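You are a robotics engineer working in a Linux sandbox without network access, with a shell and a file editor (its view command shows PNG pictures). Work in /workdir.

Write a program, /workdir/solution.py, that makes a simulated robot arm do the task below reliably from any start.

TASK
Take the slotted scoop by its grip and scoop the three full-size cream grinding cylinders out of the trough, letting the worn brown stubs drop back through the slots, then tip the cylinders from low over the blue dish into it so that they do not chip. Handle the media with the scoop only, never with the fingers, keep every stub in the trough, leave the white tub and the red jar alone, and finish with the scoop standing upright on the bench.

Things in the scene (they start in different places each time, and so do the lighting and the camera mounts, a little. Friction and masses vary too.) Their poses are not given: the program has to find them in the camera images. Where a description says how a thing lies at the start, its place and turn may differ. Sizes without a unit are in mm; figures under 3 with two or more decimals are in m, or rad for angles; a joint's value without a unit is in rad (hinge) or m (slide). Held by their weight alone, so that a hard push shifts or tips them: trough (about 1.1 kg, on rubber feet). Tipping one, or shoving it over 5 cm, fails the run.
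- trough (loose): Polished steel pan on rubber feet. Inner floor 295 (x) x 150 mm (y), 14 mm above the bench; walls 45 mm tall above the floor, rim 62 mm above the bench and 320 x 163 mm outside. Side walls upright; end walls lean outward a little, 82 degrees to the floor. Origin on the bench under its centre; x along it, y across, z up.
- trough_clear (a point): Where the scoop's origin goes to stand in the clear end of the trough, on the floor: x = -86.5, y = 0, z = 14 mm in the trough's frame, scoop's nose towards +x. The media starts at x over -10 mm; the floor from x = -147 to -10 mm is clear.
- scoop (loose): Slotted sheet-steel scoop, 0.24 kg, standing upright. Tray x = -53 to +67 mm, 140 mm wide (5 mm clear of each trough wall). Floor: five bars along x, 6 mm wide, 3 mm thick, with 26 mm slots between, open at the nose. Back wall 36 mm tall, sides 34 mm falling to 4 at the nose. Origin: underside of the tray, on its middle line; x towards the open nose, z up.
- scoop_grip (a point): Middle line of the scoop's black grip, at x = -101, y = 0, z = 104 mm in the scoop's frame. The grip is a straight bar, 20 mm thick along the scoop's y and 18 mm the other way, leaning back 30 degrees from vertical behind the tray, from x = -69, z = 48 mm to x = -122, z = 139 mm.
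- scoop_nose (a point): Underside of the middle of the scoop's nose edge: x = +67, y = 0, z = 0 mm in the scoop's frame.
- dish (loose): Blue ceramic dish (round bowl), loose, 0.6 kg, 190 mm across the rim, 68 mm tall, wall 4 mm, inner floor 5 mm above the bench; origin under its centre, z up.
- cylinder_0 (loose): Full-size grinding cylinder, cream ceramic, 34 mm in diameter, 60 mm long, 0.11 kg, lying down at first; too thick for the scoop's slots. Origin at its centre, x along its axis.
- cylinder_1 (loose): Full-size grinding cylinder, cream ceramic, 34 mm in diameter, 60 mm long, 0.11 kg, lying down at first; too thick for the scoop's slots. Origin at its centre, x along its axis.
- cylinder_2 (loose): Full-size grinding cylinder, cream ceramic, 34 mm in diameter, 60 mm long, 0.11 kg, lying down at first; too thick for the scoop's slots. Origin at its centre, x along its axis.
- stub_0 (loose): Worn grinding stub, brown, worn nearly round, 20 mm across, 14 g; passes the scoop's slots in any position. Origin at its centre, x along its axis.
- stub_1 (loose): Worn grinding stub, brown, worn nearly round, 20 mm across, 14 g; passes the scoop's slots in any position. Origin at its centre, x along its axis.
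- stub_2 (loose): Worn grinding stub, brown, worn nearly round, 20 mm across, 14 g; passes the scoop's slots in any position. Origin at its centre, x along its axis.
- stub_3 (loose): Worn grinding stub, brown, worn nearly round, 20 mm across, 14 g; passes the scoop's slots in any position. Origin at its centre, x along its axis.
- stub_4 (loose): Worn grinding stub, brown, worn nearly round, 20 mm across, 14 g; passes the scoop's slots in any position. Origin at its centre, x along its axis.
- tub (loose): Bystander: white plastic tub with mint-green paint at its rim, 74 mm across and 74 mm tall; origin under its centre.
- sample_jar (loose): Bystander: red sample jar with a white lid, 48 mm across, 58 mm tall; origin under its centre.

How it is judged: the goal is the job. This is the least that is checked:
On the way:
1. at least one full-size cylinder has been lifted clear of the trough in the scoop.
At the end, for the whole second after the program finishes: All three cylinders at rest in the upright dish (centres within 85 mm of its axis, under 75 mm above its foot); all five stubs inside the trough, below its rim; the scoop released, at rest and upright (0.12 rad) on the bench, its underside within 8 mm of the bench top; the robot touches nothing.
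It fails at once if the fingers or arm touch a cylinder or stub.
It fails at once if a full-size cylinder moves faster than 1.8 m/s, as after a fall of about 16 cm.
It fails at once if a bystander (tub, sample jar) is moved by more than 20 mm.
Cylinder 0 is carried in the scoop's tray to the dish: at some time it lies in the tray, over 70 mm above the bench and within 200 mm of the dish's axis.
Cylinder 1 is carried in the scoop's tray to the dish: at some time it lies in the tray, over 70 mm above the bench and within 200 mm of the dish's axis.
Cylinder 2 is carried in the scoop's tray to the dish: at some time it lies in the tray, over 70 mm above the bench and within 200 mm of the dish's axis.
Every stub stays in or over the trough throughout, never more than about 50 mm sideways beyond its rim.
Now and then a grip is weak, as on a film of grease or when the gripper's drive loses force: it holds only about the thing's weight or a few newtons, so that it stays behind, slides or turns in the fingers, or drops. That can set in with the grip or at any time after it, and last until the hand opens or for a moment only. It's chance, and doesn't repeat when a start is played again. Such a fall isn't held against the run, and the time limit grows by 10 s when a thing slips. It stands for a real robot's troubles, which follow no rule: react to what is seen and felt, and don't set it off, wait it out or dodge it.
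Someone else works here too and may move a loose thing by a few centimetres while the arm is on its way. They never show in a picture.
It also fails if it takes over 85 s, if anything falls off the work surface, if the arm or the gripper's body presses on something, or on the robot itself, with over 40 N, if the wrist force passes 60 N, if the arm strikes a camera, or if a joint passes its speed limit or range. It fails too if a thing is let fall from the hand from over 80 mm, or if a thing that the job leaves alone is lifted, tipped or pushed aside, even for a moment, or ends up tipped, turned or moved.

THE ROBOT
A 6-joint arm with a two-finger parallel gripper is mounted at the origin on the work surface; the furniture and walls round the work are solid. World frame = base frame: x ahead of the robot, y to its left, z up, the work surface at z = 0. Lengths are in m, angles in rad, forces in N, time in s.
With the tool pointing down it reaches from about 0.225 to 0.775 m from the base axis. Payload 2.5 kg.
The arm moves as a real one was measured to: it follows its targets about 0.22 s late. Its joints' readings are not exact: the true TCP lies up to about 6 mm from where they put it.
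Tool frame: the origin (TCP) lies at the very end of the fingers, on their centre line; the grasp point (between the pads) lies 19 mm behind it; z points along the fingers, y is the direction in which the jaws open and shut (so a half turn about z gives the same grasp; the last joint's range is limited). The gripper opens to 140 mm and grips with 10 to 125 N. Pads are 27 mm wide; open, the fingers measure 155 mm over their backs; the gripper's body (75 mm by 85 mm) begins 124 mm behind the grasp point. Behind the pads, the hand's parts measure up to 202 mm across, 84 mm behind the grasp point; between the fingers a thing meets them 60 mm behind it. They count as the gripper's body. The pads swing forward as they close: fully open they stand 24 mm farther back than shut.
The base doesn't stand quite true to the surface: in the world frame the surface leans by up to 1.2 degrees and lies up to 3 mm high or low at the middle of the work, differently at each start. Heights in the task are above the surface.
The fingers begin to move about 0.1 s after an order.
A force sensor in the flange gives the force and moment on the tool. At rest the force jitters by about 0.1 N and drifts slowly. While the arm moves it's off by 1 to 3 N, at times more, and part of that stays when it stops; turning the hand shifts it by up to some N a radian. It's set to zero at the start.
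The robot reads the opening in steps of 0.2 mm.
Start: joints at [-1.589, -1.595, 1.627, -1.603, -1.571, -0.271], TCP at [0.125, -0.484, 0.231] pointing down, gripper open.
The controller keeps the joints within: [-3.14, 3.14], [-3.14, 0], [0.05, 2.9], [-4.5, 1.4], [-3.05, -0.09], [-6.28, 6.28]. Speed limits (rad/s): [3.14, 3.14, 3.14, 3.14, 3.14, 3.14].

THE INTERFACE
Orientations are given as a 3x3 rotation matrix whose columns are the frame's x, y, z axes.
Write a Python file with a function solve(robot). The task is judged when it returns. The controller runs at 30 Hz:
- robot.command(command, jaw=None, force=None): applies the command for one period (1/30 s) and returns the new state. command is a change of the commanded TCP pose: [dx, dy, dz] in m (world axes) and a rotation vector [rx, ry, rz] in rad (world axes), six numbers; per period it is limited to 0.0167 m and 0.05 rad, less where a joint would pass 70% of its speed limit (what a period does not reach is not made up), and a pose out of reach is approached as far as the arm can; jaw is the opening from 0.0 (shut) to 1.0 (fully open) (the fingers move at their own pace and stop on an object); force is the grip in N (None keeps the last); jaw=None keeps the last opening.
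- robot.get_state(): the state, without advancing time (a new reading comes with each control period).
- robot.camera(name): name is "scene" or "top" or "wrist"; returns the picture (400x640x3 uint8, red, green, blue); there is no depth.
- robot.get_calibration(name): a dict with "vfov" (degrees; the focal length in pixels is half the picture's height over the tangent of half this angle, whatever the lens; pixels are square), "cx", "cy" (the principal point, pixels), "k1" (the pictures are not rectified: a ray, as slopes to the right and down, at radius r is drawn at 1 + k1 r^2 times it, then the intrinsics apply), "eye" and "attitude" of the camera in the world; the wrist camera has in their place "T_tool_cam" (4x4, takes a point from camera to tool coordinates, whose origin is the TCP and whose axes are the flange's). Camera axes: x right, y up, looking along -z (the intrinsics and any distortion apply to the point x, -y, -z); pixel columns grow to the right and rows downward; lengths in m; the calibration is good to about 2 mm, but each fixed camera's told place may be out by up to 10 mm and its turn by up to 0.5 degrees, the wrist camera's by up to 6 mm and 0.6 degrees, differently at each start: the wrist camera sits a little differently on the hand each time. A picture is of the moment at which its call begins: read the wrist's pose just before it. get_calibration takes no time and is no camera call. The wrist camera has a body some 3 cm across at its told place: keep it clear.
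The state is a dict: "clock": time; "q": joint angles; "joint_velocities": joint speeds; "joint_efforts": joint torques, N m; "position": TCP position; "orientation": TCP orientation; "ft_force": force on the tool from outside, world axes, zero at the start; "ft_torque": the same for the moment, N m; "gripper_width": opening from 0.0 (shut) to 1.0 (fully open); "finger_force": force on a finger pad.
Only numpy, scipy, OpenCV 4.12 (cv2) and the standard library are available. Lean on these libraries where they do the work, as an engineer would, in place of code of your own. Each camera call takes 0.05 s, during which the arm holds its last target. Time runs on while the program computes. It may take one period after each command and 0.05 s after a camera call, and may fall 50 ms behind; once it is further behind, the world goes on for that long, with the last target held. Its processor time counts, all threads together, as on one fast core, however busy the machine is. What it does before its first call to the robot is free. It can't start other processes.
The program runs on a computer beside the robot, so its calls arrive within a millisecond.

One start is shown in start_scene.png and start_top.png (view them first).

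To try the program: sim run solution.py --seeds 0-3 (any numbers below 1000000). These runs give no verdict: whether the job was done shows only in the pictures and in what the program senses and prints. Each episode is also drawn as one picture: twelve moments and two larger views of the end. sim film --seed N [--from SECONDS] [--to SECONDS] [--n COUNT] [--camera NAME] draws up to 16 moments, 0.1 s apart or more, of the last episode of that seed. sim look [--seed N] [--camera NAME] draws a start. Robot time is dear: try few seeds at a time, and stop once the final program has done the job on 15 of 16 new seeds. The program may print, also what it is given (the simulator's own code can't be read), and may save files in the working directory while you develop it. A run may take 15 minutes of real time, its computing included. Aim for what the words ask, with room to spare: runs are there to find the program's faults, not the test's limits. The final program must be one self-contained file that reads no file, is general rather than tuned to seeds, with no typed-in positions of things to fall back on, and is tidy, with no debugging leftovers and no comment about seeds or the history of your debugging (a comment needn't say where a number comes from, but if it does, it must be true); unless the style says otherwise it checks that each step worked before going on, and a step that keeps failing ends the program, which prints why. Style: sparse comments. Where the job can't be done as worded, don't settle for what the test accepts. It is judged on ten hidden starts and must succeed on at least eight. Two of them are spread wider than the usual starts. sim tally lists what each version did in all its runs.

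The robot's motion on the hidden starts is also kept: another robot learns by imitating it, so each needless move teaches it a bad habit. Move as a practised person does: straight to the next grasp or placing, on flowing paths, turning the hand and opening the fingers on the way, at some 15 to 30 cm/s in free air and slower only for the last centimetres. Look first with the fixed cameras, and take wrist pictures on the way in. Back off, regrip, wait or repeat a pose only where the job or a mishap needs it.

View /workdir/start_scene.png

View /workdir/start_top.png

```bash
cd /workdir; ls -la; sim --help; nproc; python3 -c "import cv2, scipy, numpy; print(cv2.__version__, scipy.__version__, numpy.__version__)"
```

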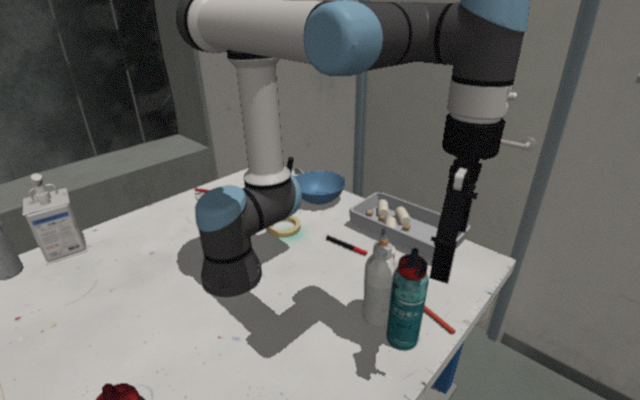

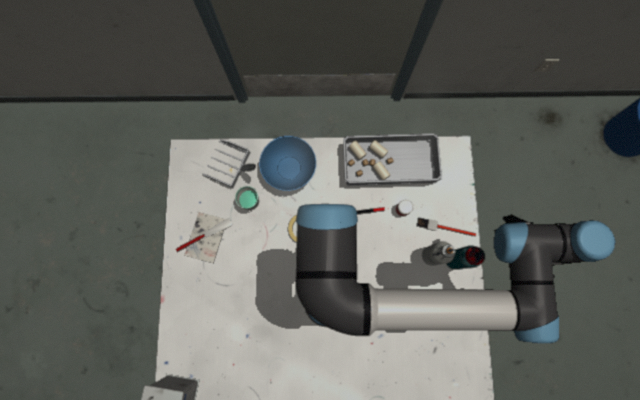

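```text
total 732
drwxr-xr-x  3 agent agent   4096 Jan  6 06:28 .
drwxr-xr-x 23 root  root    4096 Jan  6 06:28 ..
drwxr-xr-x  2 agent agent   4096 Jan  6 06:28 pics
-rw-r--r--  1 agent agent 402727 Jan  1  1970 start_scene.png
-rw-r--r--  1 agent agent 329840 Jan  1  1970 start_top.png
usage: sim [-h] {run,look,film,tally} ...

positional arguments:
  {run,look,film,tally}

options:
  -h, --help            show this help message and exit
4
4.12.0 1.16.1 2.3.5
```

```bash
cd /workdir; for c in run look film tally; do sim $c --help; done; ls pics; sim look --seed 1; sim look --seed 2 --camera top; ls pics
```

```text
usage: sim run [-h] [--seeds SEEDS] [--film] program

positional arguments:
  program

options:
  -h, --help     show this help message and exit
  --seeds SEEDS
  --film
usage: sim look [-h] [--seed SEED] [--camera CAMERA]

options:
  -h, --help       show this help message and exit
  --seed SEED
  --camera CAMERA
usage: sim film [-h] [--seed SEED] [--from START] [--to STOP] [--n N]
                [--camera CAMERA]

options:
  -h, --help       show this help message and exit
  --seed SEED
  --from START
  --to STOP
  --n N
  --camera CAMERA
usage: sim tally [-h] [program]

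positional arguments:
  program

options:
  -h, --help  show this help message and exit
picture: /workdir/pics/look_1.png
picture: /workdir/pics/look_2.png
look_1.png
look_2.png
```

View /workdir/pics/look_1.png

View /workdir/pics/look_2.png

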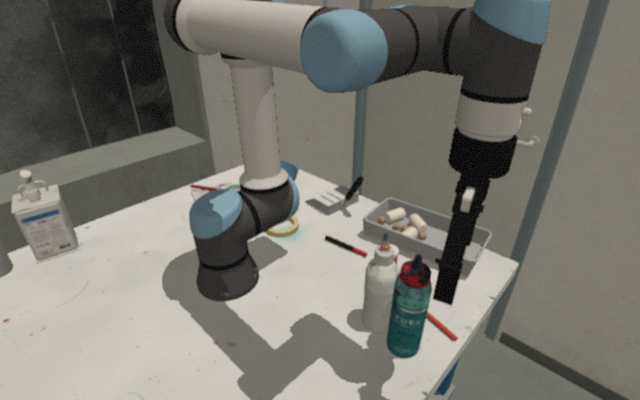

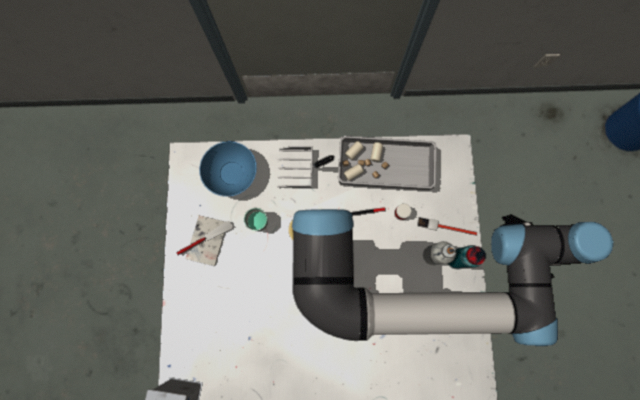

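```bash
cd /workdir; for s in $(seq 3 26); do sim look --seed $s --camera top >/dev/null; done; python3 -c "
import cv2,numpy as np
ims=[cv2.resize(cv2.imread(f'pics/look_{s}.png')[105:285,150:500],None,fx=1.4,fy=1.4,interpolation=cv2.INTER_CUBIC) for s in range(3,27)]
for i,im in enumerate(ims): cv2.putText(im,str(i+3),(5,20),0,0.7,(0,255,255),2)
cv2.imwrite('m.png',np.vstack([np.hstack(ims[i*4:i*4+4]) for i in range(6)]))"
```

View /workdir/m.png

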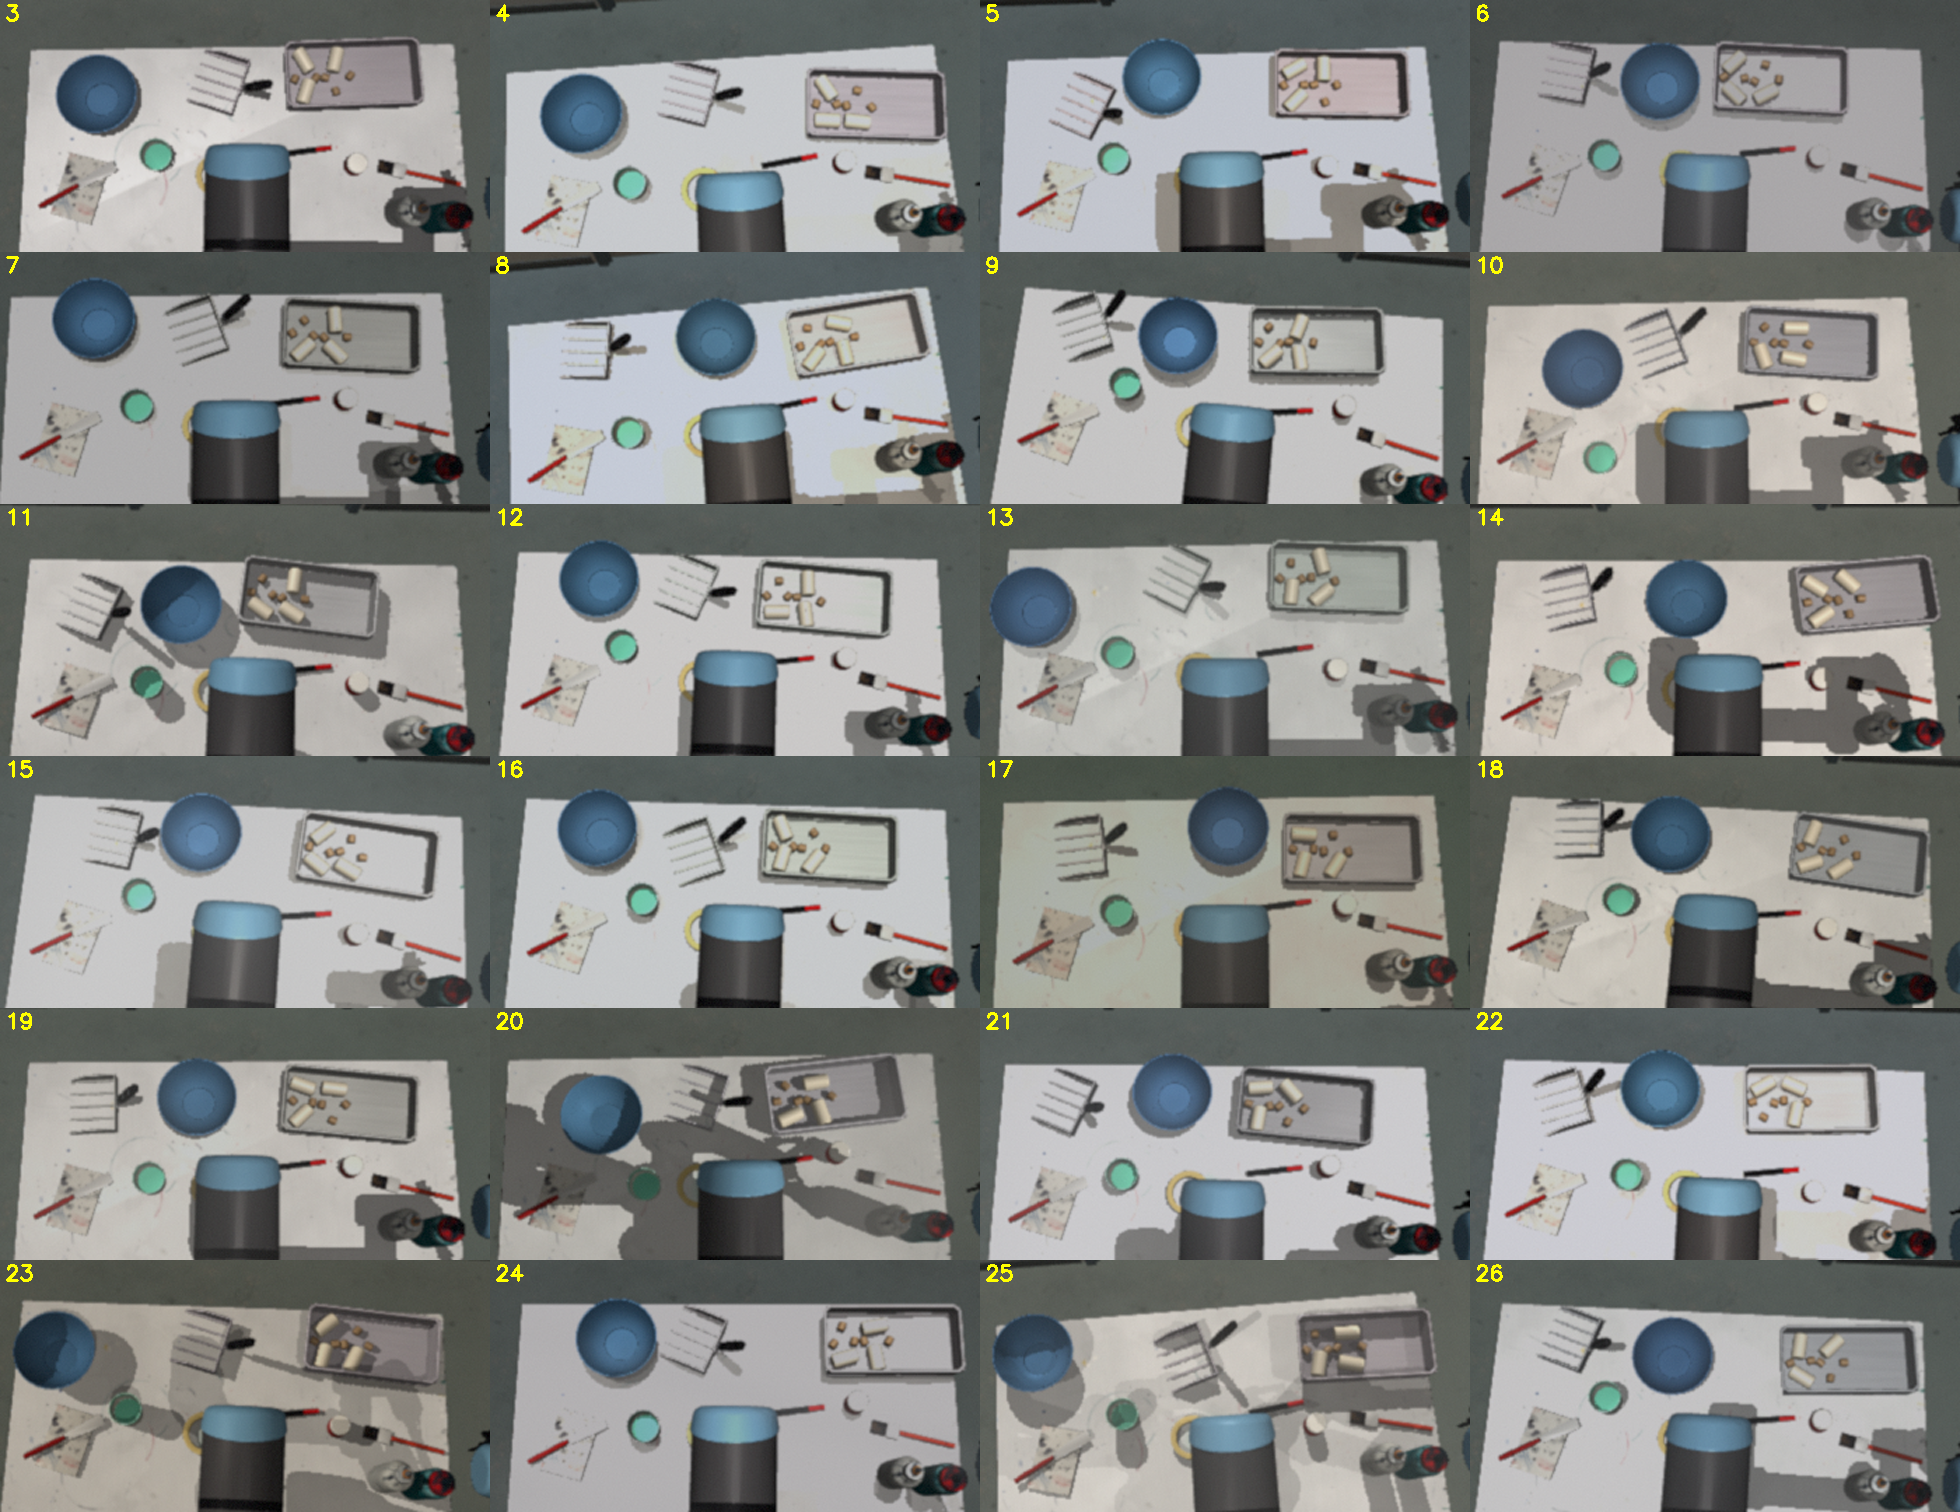

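```bash
cd /workdir; mkdir -p dev data; cat > dev/p0.py <<'E'
import numpy as np, cv2
def solve(robot):
    np.set_printoptions(precision=4,suppress=True)
    print(robot.get_state())
    for n in ('scene','top','wrist'):
        print(n,robot.get_calibration(n))
        cv2.imwrite(f'/workdir/data/p0_{n}.png',robot.camera(n)[:,:,::-1])
E
sim run dev/p0.py --seeds 2; ls data pics | head -50
```

```text
seed 2: ran (1.45 s)
  peaks (forces smoothed over 0.04 s; joint_speed as a share of its limit): {'wrist_N': 0.02, 'joint_speed': 0.0}
  printed:
    {'clock': 0.0, 'q': array([-1.5893, -1.5945,  1.6272, -1.6035, -1.5708, -0.2713]), 'joint_velocities': array([-0.0003, -0.0009,  0.001 ,  0.0011,  0.0007, -0.002 ]), 'joint_efforts': array([ -0.2379, -22.2373, -23.7201,  -2.7298,  -0.0238,  -0.0486]), 'position': array([ 0.1251, -0.4841,  0.2312]), 'orientation': array([[ 0.2501, -0.9682, -0.    ],
           [-0.9682, -0.2501, -0.    ],
           [ 0.    ,  0.    , -1.    ]]), 'ft_force': array([0., 0., 0.]), 'ft_torque': array([-0.0001,  0.0013,  0.001 ]), 'finger_force': 0.0, 'gripper_width': 0.9994285714285712}
    scene {'vfov': 58.35287265004112, 'cx': 320.3299312799109, 'cy': 195.14899805445606, 'k1': -0.04969440207052179, 'eye': array([-0.3489, -0.6557,  0.6048]), 'attitude': array([[ 0.6918,  0.3546, -0.629 ],
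           [-0.722 ,  0.3312, -0.6074],
           [-0.0071,  0.8744,  0.4851]])}
    top {'vfov': 50.959132441847196, 'cx': 321.6798747750659, 'cy': 198.31663269924627, 'k1': 0.00819248115825355, 'eye': array([ 0.0648, -0.0091,  1.401 ]), 'attitude': array([[-0.0295,  0.9788, -0.2026],
           [-0.9993, -0.0336, -0.0171],
           [-0.0236,  0.202 ,  0.9791]])}
    wrist {'vfov': 67.92987532360169, 'cx': 320.83694411383794, 'cy': 200.68274674577427, 'k1': -0.04695316532709441, 'T_tool_cam': array([[-0.0002,  0.9686,  0.2484,  0.0834],
           [ 1.    ,  0.0003, -0.0004,  0.0215],
           [-0.0004,  0.2484, -0.9686, -0.2242],
           [ 0.    ,  0.    ,  0.    ,  1.    ]])}
1 run
data:
p0_scene.png
p0_top.png
p0_wrist.png

pics:
look_1.png
look_10.png
look_11.png
look_12.png
look_13.png
look_14.png
look_15.png
look_16.png
look_17.png
look_18.png
look_19.png
look_2.png
look_20.png
look_21.png
look_22.png
look_23.png
look_24.png
look_25.png
look_26.png
look_3.png
look_4.png
look_5.png
look_6.png
look_7.png
look_8.png
look_9.png
```

View /workdir/data/p0_wrist.png

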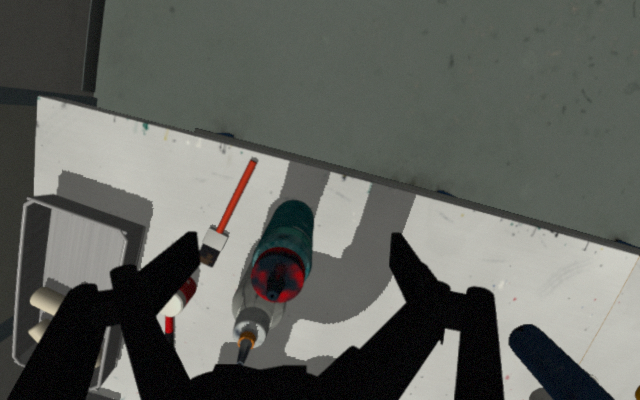

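```bash
cd /workdir; cat > dev/kin.py <<'E'
import numpy as np
def fk(q,d=(0.1625,0,0,0.1333,0.0997,0.0996),a=(0,-0.425,-0.3922,0,0,0),al=(np.pi/2,0,0,np.pi/2,-np.pi/2,0)):
    T=np.diag([-1.,-1,1,1]);out=[]
    for i in range(6):
        c,s,ca,sa=np.cos(q[i]),np.sin(q[i]),np.cos(al[i]),np.sin(al[i])
        T=T@np.array([[c,-s*ca,s*sa,a[i]*c],[s,c*ca,-c*sa,a[i]*s],[0,sa,ca,d[i]],[0,0,0,1]]);out.append(T)
    return out
if __name__=='__main__':
    np.set_printoptions(precision=4,suppress=True)
    q=[-1.5893, -1.5945,  1.6272, -1.6035, -1.5708, -0.2713]
    print(fk(q)[-1]); print(fk(q,d=(0.089159,0,0,0.10915,0.09465,0.0823),a=(0,-.425,-.39225,0,0,0))[-1])
    def ray(c,u,v):
        f=200/np.tan(np.radians(c[0])/2);x=(u-c[1])/f;y=(v-c[2])/f
        r=x*x+y*y;x/=1+c[3]*r;y/=1+c[3]*r
        d=np.array(c[5])@[x,-y,-1];return np.array(c[4]),d/np.linalg.norm(d)
    S=(58.353,320.33,195.15,-.0497,[-0.3489, -0.6557,  0.6048],[[ 0.6918,  0.3546, -0.629 ],[-0.722 ,  0.3312, -0.6074],[-0.0071,  0.8744,  0.4851]])
    T=(50.96,321.68,198.3,.008,[ 0.0648, -0.0091,  1.401 ],[[-0.0295,  0.9788, -0.2026],[-0.9993, -0.0336, -0.0171],[-0.0236,  0.202 ,  0.9791]])
    def pl(c,u,v,z):
        e,d=ray(c,u,v);return e+d*(z-e[2])/d[2]
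    for n,u,v,z in(('trough',388,163,.06),('dish',228,168,.068),('scoop',296,167,0),('tub',258,220,.074),('jar',403,212,.058),('c1',170,143,0),('c2',471,135,0),('c3',498,399,0),('b1',450,254,.2),('b2',478,256,.2)): print(n,pl(T,u,v,z))
E
python3 dev/kin.py; python3 -c "
import cv2,numpy as np
cv2.imwrite('m.png',np.vstack([cv2.resize(cv2.imread('data/p0_scene.png')[130:380,240:560],None,fx=3,fy=3,interpolation=cv2.INTER_CUBIC),cv2.resize(cv2.imread('data/p0_top.png')[120:290,180:500],None,fx=3,fy=3,interpolation=cv2.INTER_CUBIC)]))"
```

View /workdir/m.png

```text
[[-0.9682 -0.2501 -0.      0.1244]
 [-0.2501  0.9682 -0.     -0.484 ]
 [ 0.     -0.     -1.      0.475 ]
 [ 0.      0.      0.      1.    ]]
[[-0.9682 -0.2501 -0.      0.1003]
 [-0.2501  0.9682 -0.     -0.4786]
 [ 0.     -0.     -1.      0.4189]
 [ 0.      0.      0.      1.    ]]
trough [ 0.4539 -0.2085  0.06  ]
dish [0.4536 0.3211 0.068 ]
scoop [0.4685 0.1011 0.    ]
tub [0.2754 0.2203 0.074 ]
jar [ 0.2885 -0.2469  0.058 ]
c1 [0.5725 0.5451 0.    ]
c2 [ 0.5619 -0.5113  0.    ]
c3 [-0.2919 -0.5066  0.    ]
b1 [ 0.1404 -0.3454  0.2   ]
b2 [ 0.1325 -0.423   0.2   ]
```

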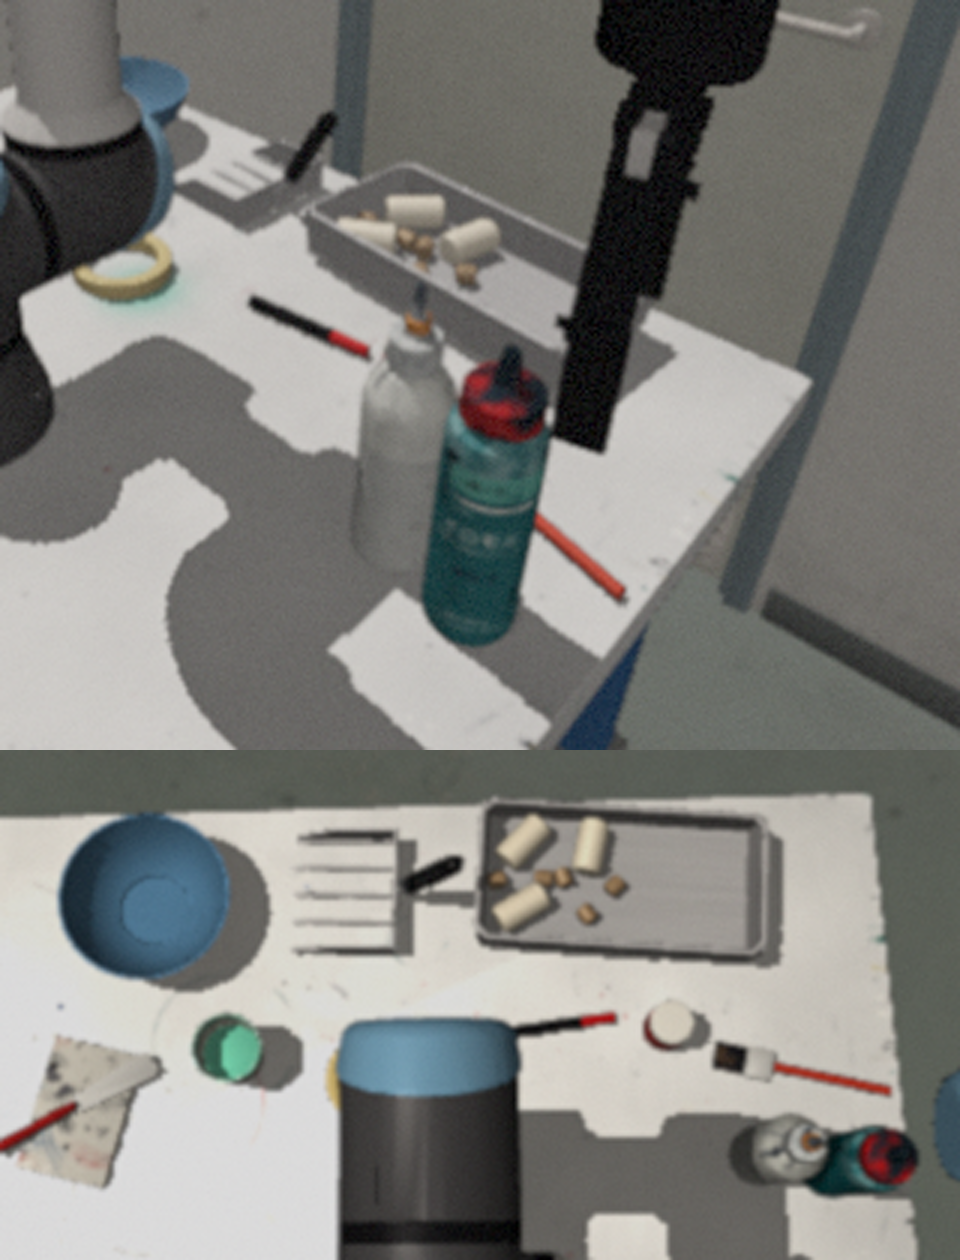

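```bash
cd /workdir; cat > dev/p1.py <<'E'
import numpy as np, cv2, pickle, time
from scipy.spatial.transform import Rotation as Rot
DOWN=np.diag([1.,-1,-1])
def R_of(yaw,pitch): return Rot.from_euler('ZY',[yaw,pitch]).as_matrix()@DOWN
def solve(robot):
    s=robot.get_state(); log=[]
    cal={n:robot.get_calibration(n) for n in('scene','top','wrist')}
    def snap(n):
        st=robot.get_state(); log.append((n,st,robot.camera(n)))
    snap('top');snap('scene');snap('wrist')
    R=s['orientation'];cur=np.r_[s['position'],np.arctan2(R[1,0],R[0,0]),0]
    P=[s['position'].copy(),R.copy()]; tr=[]
    def go(t,T,every=0,rest=12):
        nonlocal cur
        t=np.array(t,float);n=int(T*30)
        for i in range(1,n+1+rest):
            u=min(1,i/n);u=u*u*(3-2*u);v=cur+(t-cur)*u;Rn=R_of(v[3],v[4])
            st=robot.command(np.r_[v[:3]-P[0],Rot.from_matrix(Rn@P[1].T).as_rotvec()]);P[0]=v[:3].copy();P[1]=Rn
            tr.append((v,st))
            if every and i%every==0: snap('wrist')
        cur=t
        if rest: snap('wrist')
    go([.2,-.5,.30,-1.2,0],.8,rest=0)
    go([.45,-.35,.28,1.57,-.17],2.8)
    go([.46,-.2,.16,1.57,-.17],1.2,every=18)
    go([.46,.0,.2,1.57,-.17],1.2,every=18)
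    go([.46,.25,.2,1.57,-.17],1.4,every=18)
    go([.46,.1,.19,3.0,-.5],2)
    snap('top');snap('scene')
    pickle.dump((cal,log,tr),open(f'/workdir/data/p1_{int(time.time()*10)%10**7}.pkl','wb'))
E
sim run dev/p1.py --seeds 2; ls data; cat > dev/show.py <<'E'
import pickle,sys,cv2,numpy as np
cal,log,tr=pickle.load(open(sys.argv[1],'rb'))[:3]
ims=[l[2][:,:,::-1].copy() for l in log]
for i,m in enumerate(ims): cv2.putText(m,str(i),(5,20),0,.7,(0,255,255),2)
while len(ims)%3: ims.append(ims[0]*0)
cv2.imwrite('m.png',np.vstack([np.hstack(ims[i:i+3]) for i in range(0,len(ims),3)]))
E
python3 dev/show.py data/p1_*.pkl
```

View /workdir/m.png

```text
seed 2: ran (13.55 s)
  peaks (forces smoothed over 0.04 s; joint_speed as a share of its limit): {'wrist_N': 0.89, 'joint_speed': 0.41}; upsets: ['scoop was moved 19 mm at 11.2 s']
seed 2 drawn, picture: /workdir/pics/film_2_2.png
1 run
p0_scene.png
p0_top.png
p0_wrist.png
p1_2172469.pkl
```

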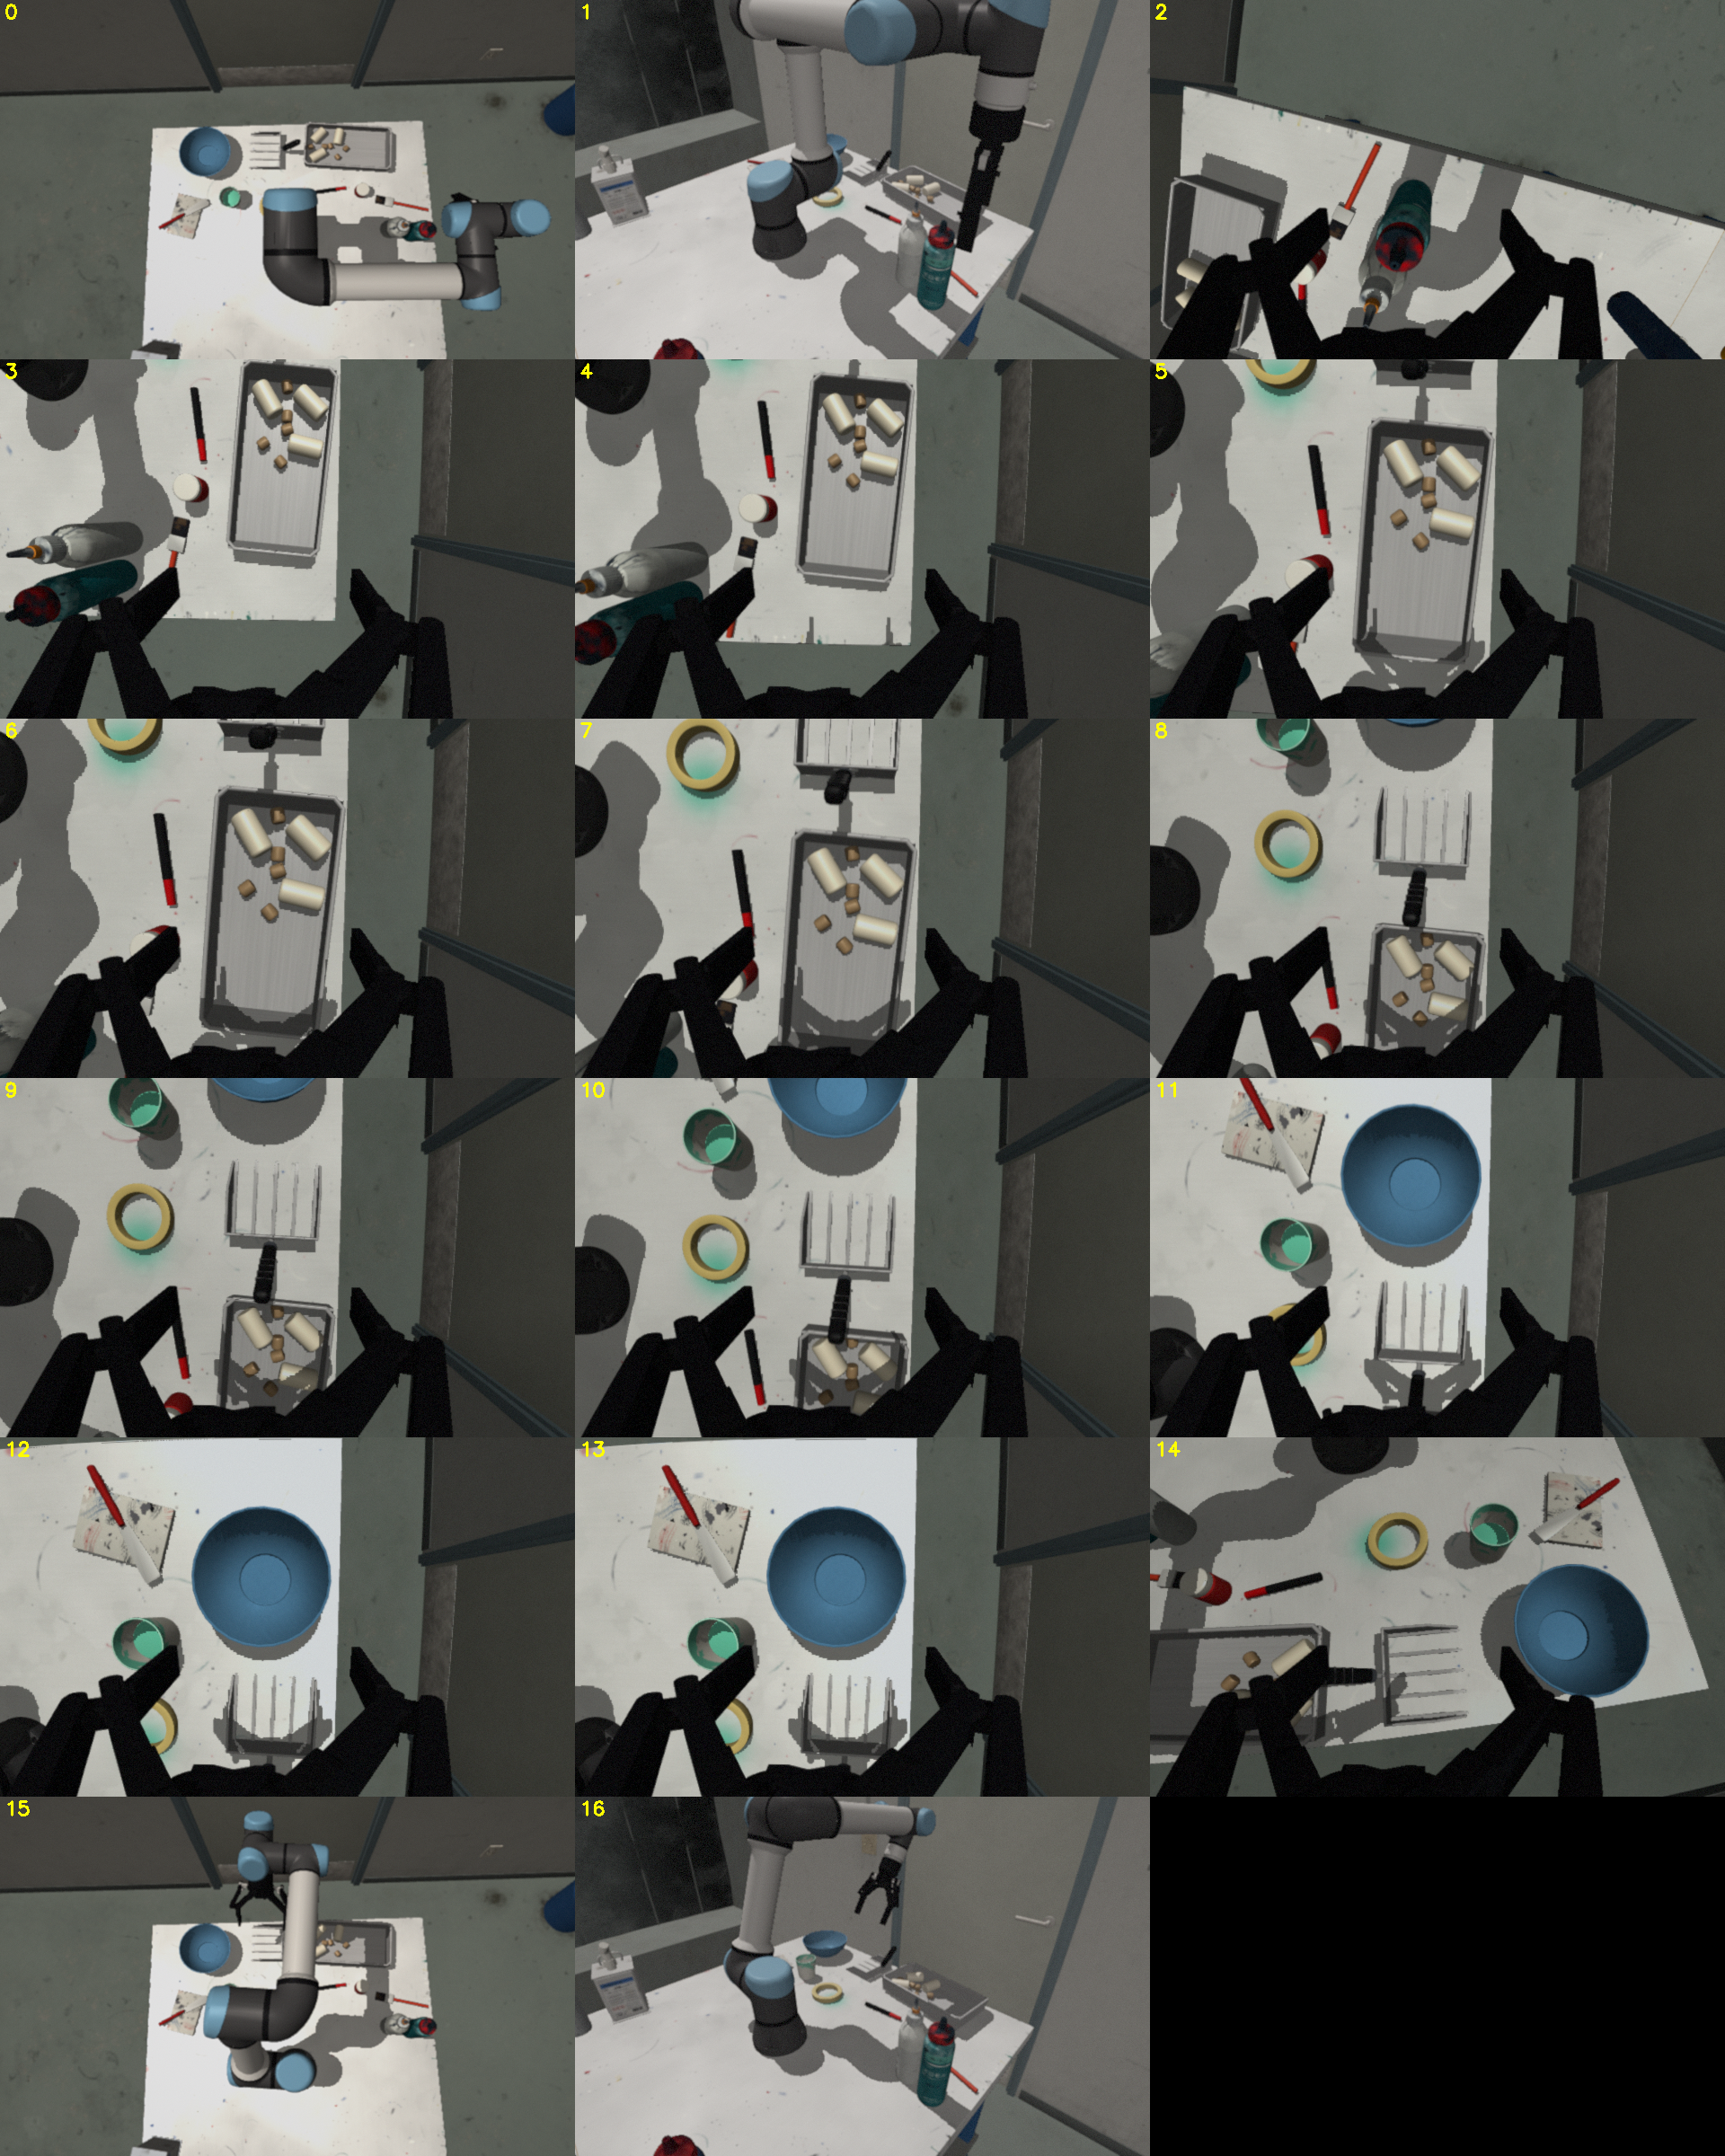

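```bash
cd /workdir; python3 -c "
import pickle,glob,cv2,numpy as np
cal,log,tr=pickle.load(open(glob.glob('data/p1_*')[0],'rb'))
z=lambda i,x,y,w,h,f:cv2.resize(log[i][2][y:y+h,x:x+w,::-1],None,fx=f,fy=f,interpolation=cv2.INTER_CUBIC)
cv2.imwrite('m.png',np.vstack([np.hstack([z(9,230,80,150,180,5),z(14,190,170,180,180,5)]),np.hstack([z(6,210,65,190,300,4)[:900],z(6,210,200,190,180,5)[:,:890]])]))
np.set_printoptions(precision=4,suppress=True,linewidth=150)
for v,s in tr[::6]: print(round(s['clock'],2),v[:3],s['position'],s['ft_force'],s['ft_torque'])
"
```

View /workdir/m.png

```text
0.18 [ 0.1254 -0.4842  0.2315] [ 0.1251 -0.4841  0.2312] [-0.12   -0.2204  0.1669] [-0.0056 -0.0001 -0.0062]
0.38 [ 0.1405 -0.4874  0.2453] [ 0.1272 -0.4845  0.2331] [-0.7962 -0.2087 -1.128 ] [0.0242 0.0591 0.009 ]
0.58 [ 0.1672 -0.493   0.2699] [ 0.1413 -0.4877  0.2462] [ 0.4938  0.299  -0.3132] [0.0095 0.0422 0.0069]
0.78 [ 0.1916 -0.4982  0.2923] [ 0.1652 -0.4932  0.2683] [-0.8373 -0.9882  0.5819] [ 0.0079 -0.0225 -0.0044]
0.98 [ 0.2001 -0.4999  0.3   ] [ 0.1876 -0.4979  0.2889] [-0.0957  0.1371  1.8136] [-0.0059 -0.0786 -0.0053]
1.18 [ 0.2049 -0.497   0.2996] [ 0.1981 -0.4993  0.2977] [-0.7376 -0.9472 -0.313 ] [-0.0136 -0.0208 -0.008 ]
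1.38 [ 0.2161 -0.4903  0.2987] [ 0.205  -0.4967  0.2991] [ 0.138  -0.6697 -1.2304] [-0.0095  0.0156 -0.008 ]
1.58 [ 0.2326 -0.4804  0.2974] [ 0.216  -0.4904  0.2986] [-0.5118  1.0678  0.091 ] [ 0.0031  0.0365 -0.0051]
1.78 [ 0.2533 -0.468   0.2957] [ 0.232  -0.481   0.2974] [-0.0509  0.6718 -0.9644] [ 0.0215  0.0352 -0.0025]
1.98 [ 0.277  -0.4538  0.2938] [ 0.2522 -0.4689  0.2958] [-1.4146  1.3076 -0.6936] [0.044  0.0675 0.0014]
2.18 [ 0.3028 -0.4383  0.2918] [ 0.2755 -0.455   0.294 ] [ 0.5661  3.7723 -0.2171] [ 0.0367  0.0959 -0.0131]
2.38 [ 0.3295 -0.4223  0.2896] [ 0.3009 -0.4398  0.2919] [-2.4263  0.6954 -0.0474] [ 0.0072  0.1468 -0.0014]
2.58 [ 0.356  -0.4064  0.2875] [ 0.3273 -0.424   0.2898] [-1.1539  1.9949  0.457 ] [-0.0352  0.1548 -0.0043]
2.78 [ 0.3812 -0.3913  0.2855] [ 0.3536 -0.4082  0.2877] [-1.3547  2.5934 -2.3604] [-0.0903  0.166  -0.0136]
2.98 [ 0.404  -0.3776  0.2837] [ 0.3788 -0.3931  0.2858] [-1.3093  1.2491  0.1948] [-0.1648  0.1517 -0.0012]
3.18 [ 0.4234 -0.3659  0.2821] [ 0.4016 -0.3794  0.284 ] [-1.2331  0.6036  0.6146] [-0.2319  0.099  -0.0057]
3.38 [ 0.4383 -0.357   0.2809] [ 0.4211 -0.3676  0.2824] [-2.2451  1.0678  0.6707] [-0.2738  0.0486  0.0046]
3.58 [ 0.4474 -0.3515  0.2802] [ 0.4362 -0.3585  0.2811] [-1.4238  1.0177  0.9036] [-0.299  -0.0091  0.0117]
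3.78 [ 0.45 -0.35  0.28] [ 0.4456 -0.3527  0.2804] [-2.8282  1.9581  0.7297] [-0.3114 -0.0498 -0.    ]
3.98 [ 0.45 -0.35  0.28] [ 0.4491 -0.3505  0.28  ] [-1.7781  1.4079  0.1196] [-0.3172 -0.0318 -0.0005]
4.23 [ 0.45   -0.3497  0.2797] [ 0.4499 -0.3501  0.28  ] [-2.5298  0.7597  0.7058] [-0.3261 -0.0237  0.0091]
4.43 [ 0.451  -0.3352  0.2682] [ 0.4501 -0.3481  0.2784] [-2.1617  0.5703  0.9074] [-0.3898 -0.0158  0.0202]
4.63 [ 0.453  -0.3054  0.2444] [ 0.4513 -0.3342  0.2672] [-2.2714  0.2571  1.8522] [-0.3808 -0.0133  0.0199]
4.88 [ 0.4554 -0.2688  0.215 ] [ 0.454  -0.2986  0.2388] [-0.5922  0.6423  0.7516] [-0.2558 -0.0366 -0.0015]
5.08 [ 0.4578 -0.2335  0.1868] [ 0.456  -0.2694  0.2154] [-1.5334  0.7226 -1.6041] [-0.3479 -0.0175  0.0181]
5.28 [ 0.4595 -0.2079  0.1663] [ 0.4582 -0.2373  0.1897] [-1.9119  1.3282  0.0373] [-0.2894 -0.0353 -0.0017]
5.53 [ 0.46 -0.2   0.16] [ 0.4597 -0.2086  0.1669] [-3.1824  1.8128 -0.079 ] [-0.2597 -0.0277 -0.0044]
5.73 [ 0.46 -0.2   0.16] [ 0.46   -0.2016  0.1614] [-1.6723  0.5026  0.4773] [-0.2913 -0.0336 -0.0009]
5.98 [ 0.46   -0.1995  0.1601] [ 0.46   -0.2002  0.1601] [-2.294   0.932   0.6887] [-0.3145 -0.0309  0.0102]
6.18 [ 0.46   -0.1803  0.1639] [ 0.46   -0.1974  0.1605] [-2.2691  0.9416  0.0456] [-0.4086 -0.0055  0.0137]
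6.38 [ 0.46   -0.1406  0.1719] [ 0.4602 -0.1786  0.1642] [-2.5424  0.5824 -1.112 ] [-0.4129 -0.0096  0.0106]
6.63 [ 0.46   -0.0917  0.1817] [ 0.4607 -0.1309  0.1739] [-3.2593  0.4551 -0.0074] [-0.1951 -0.0321  0.0013]
6.83 [ 0.46   -0.0446  0.1911] [ 0.4607 -0.092   0.1817] [-0.7801  0.4519  0.4805] [-0.3596 -0.0183  0.0047]
7.03 [ 0.46   -0.0105  0.1979] [ 0.4608 -0.0494  0.1902] [-2.1625  2.2157  0.1899] [-0.2652 -0.0156  0.0081]
7.28 [0.46 0.   0.2 ] [ 0.4604 -0.0114  0.1978] [-2.4039  0.9435  1.4405] [-0.2027 -0.0077 -0.0002]
7.48 [0.46 0.   0.2 ] [ 0.4601 -0.0022  0.1996] [-2.1768  1.1086 -0.1844] [-0.288  -0.0127  0.0093]
7.73 [0.46   0.0004 0.2   ] [ 0.46   -0.0002  0.2   ] [-2.1914  0.6122 -0.2686] [-0.3036 -0.0189  0.011 ]
7.93 [0.46   0.0185 0.2   ] [0.46   0.0024 0.2   ] [-2.6177 -0.3993  0.106 ] [-0.379  -0.0158  0.0007]
8.13 [0.46  0.057 0.2  ] [0.4602 0.0202 0.2   ] [-2.2045  0.3158  0.676 ] [-0.41   -0.0108  0.0115]
8.38 [0.46   0.1072 0.2   ] [0.4607 0.0669 0.2   ] [-1.4121  1.8146  0.2882] [-0.1919 -0.0296  0.0048]
8.58 [0.46   0.1603 0.2   ] [0.4608 0.1072 0.2   ] [-1.4364 -0.5652 -1.8244] [-0.3595 -0.0112  0.0015]
8.78 [0.46   0.2075 0.2   ] [0.4611 0.1556 0.2   ] [-2.1143  0.1005 -0.1504] [-0.3057 -0.0239  0.0011]
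9.03 [0.46   0.2402 0.2   ] [0.4608 0.211  0.2001] [-2.7636  2.1116 -0.5491] [-0.1619 -0.0089  0.0218]
9.23 [0.46 0.25 0.2 ] [0.4603 0.2366 0.2   ] [-1.3991  2.1471 -0.6394] [-0.2363 -0.007   0.0152]
9.43 [0.46 0.25 0.2 ] [0.46   0.2473 0.2   ] [-1.498   1.688   0.6801] [-0.2753 -0.022   0.0095]
9.73 [0.46   0.2499 0.2   ] [0.46   0.2498 0.2   ] [-2.3843  0.4898  0.2627] [-0.3054 -0.0268  0.0004]
9.93 [0.46   0.2444 0.1996] [0.46   0.2492 0.2   ] [-2.3978  0.4521 -0.2111] [-0.2741  0.0027  0.0092]
10.13 [0.46   0.2319 0.1988] [0.4599 0.2438 0.1996] [-2.0335  0.5936  0.1608] [-0.3008 -0.0159  0.006 ]
10.33 [0.46   0.2144 0.1976] [0.46   0.232  0.1987] [-1.7652  0.9275 -0.3434] [-0.351  -0.0752  0.0121]
10.53 [0.46   0.1936 0.1962] [0.4601 0.2151 0.1975] [-2.2272  1.7772 -0.7101] [-0.3965 -0.144   0.0192]
10.73 [0.46   0.1713 0.1948] [0.4602 0.1948 0.1961] [-2.682   0.5713 -0.0665] [-0.4706 -0.2689  0.0106]
10.93 [0.46   0.1492 0.1933] [0.4603 0.173  0.1946] [-2.5379 -0.0127  0.919 ] [-0.466  -0.4372  0.0235]
11.13 [0.46   0.1293 0.192 ] [0.4603 0.1513 0.1931] [-2.7155  0.7002  0.0105] [-0.4403 -0.6087  0.0175]
11.33 [0.46   0.1133 0.1909] [0.4601 0.1316 0.1918] [-3.5418 -0.796  -0.834 ] [-0.3289 -0.7509  0.0149]
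11.53 [0.46   0.103  0.1902] [0.46   0.1155 0.1908] [-1.4681 -0.215  -0.0421] [-0.2522 -0.8498  0.0233]
11.73 [0.46 0.1  0.19] [0.46   0.105  0.1902] [-1.3942  0.5469  0.4263] [-0.1628 -0.9048  0.0246]
11.93 [0.46 0.1  0.19] [0.46  0.101 0.19 ] [-1.4507 -0.2194  0.8973] [-0.1226 -0.9174  0.0186]
```

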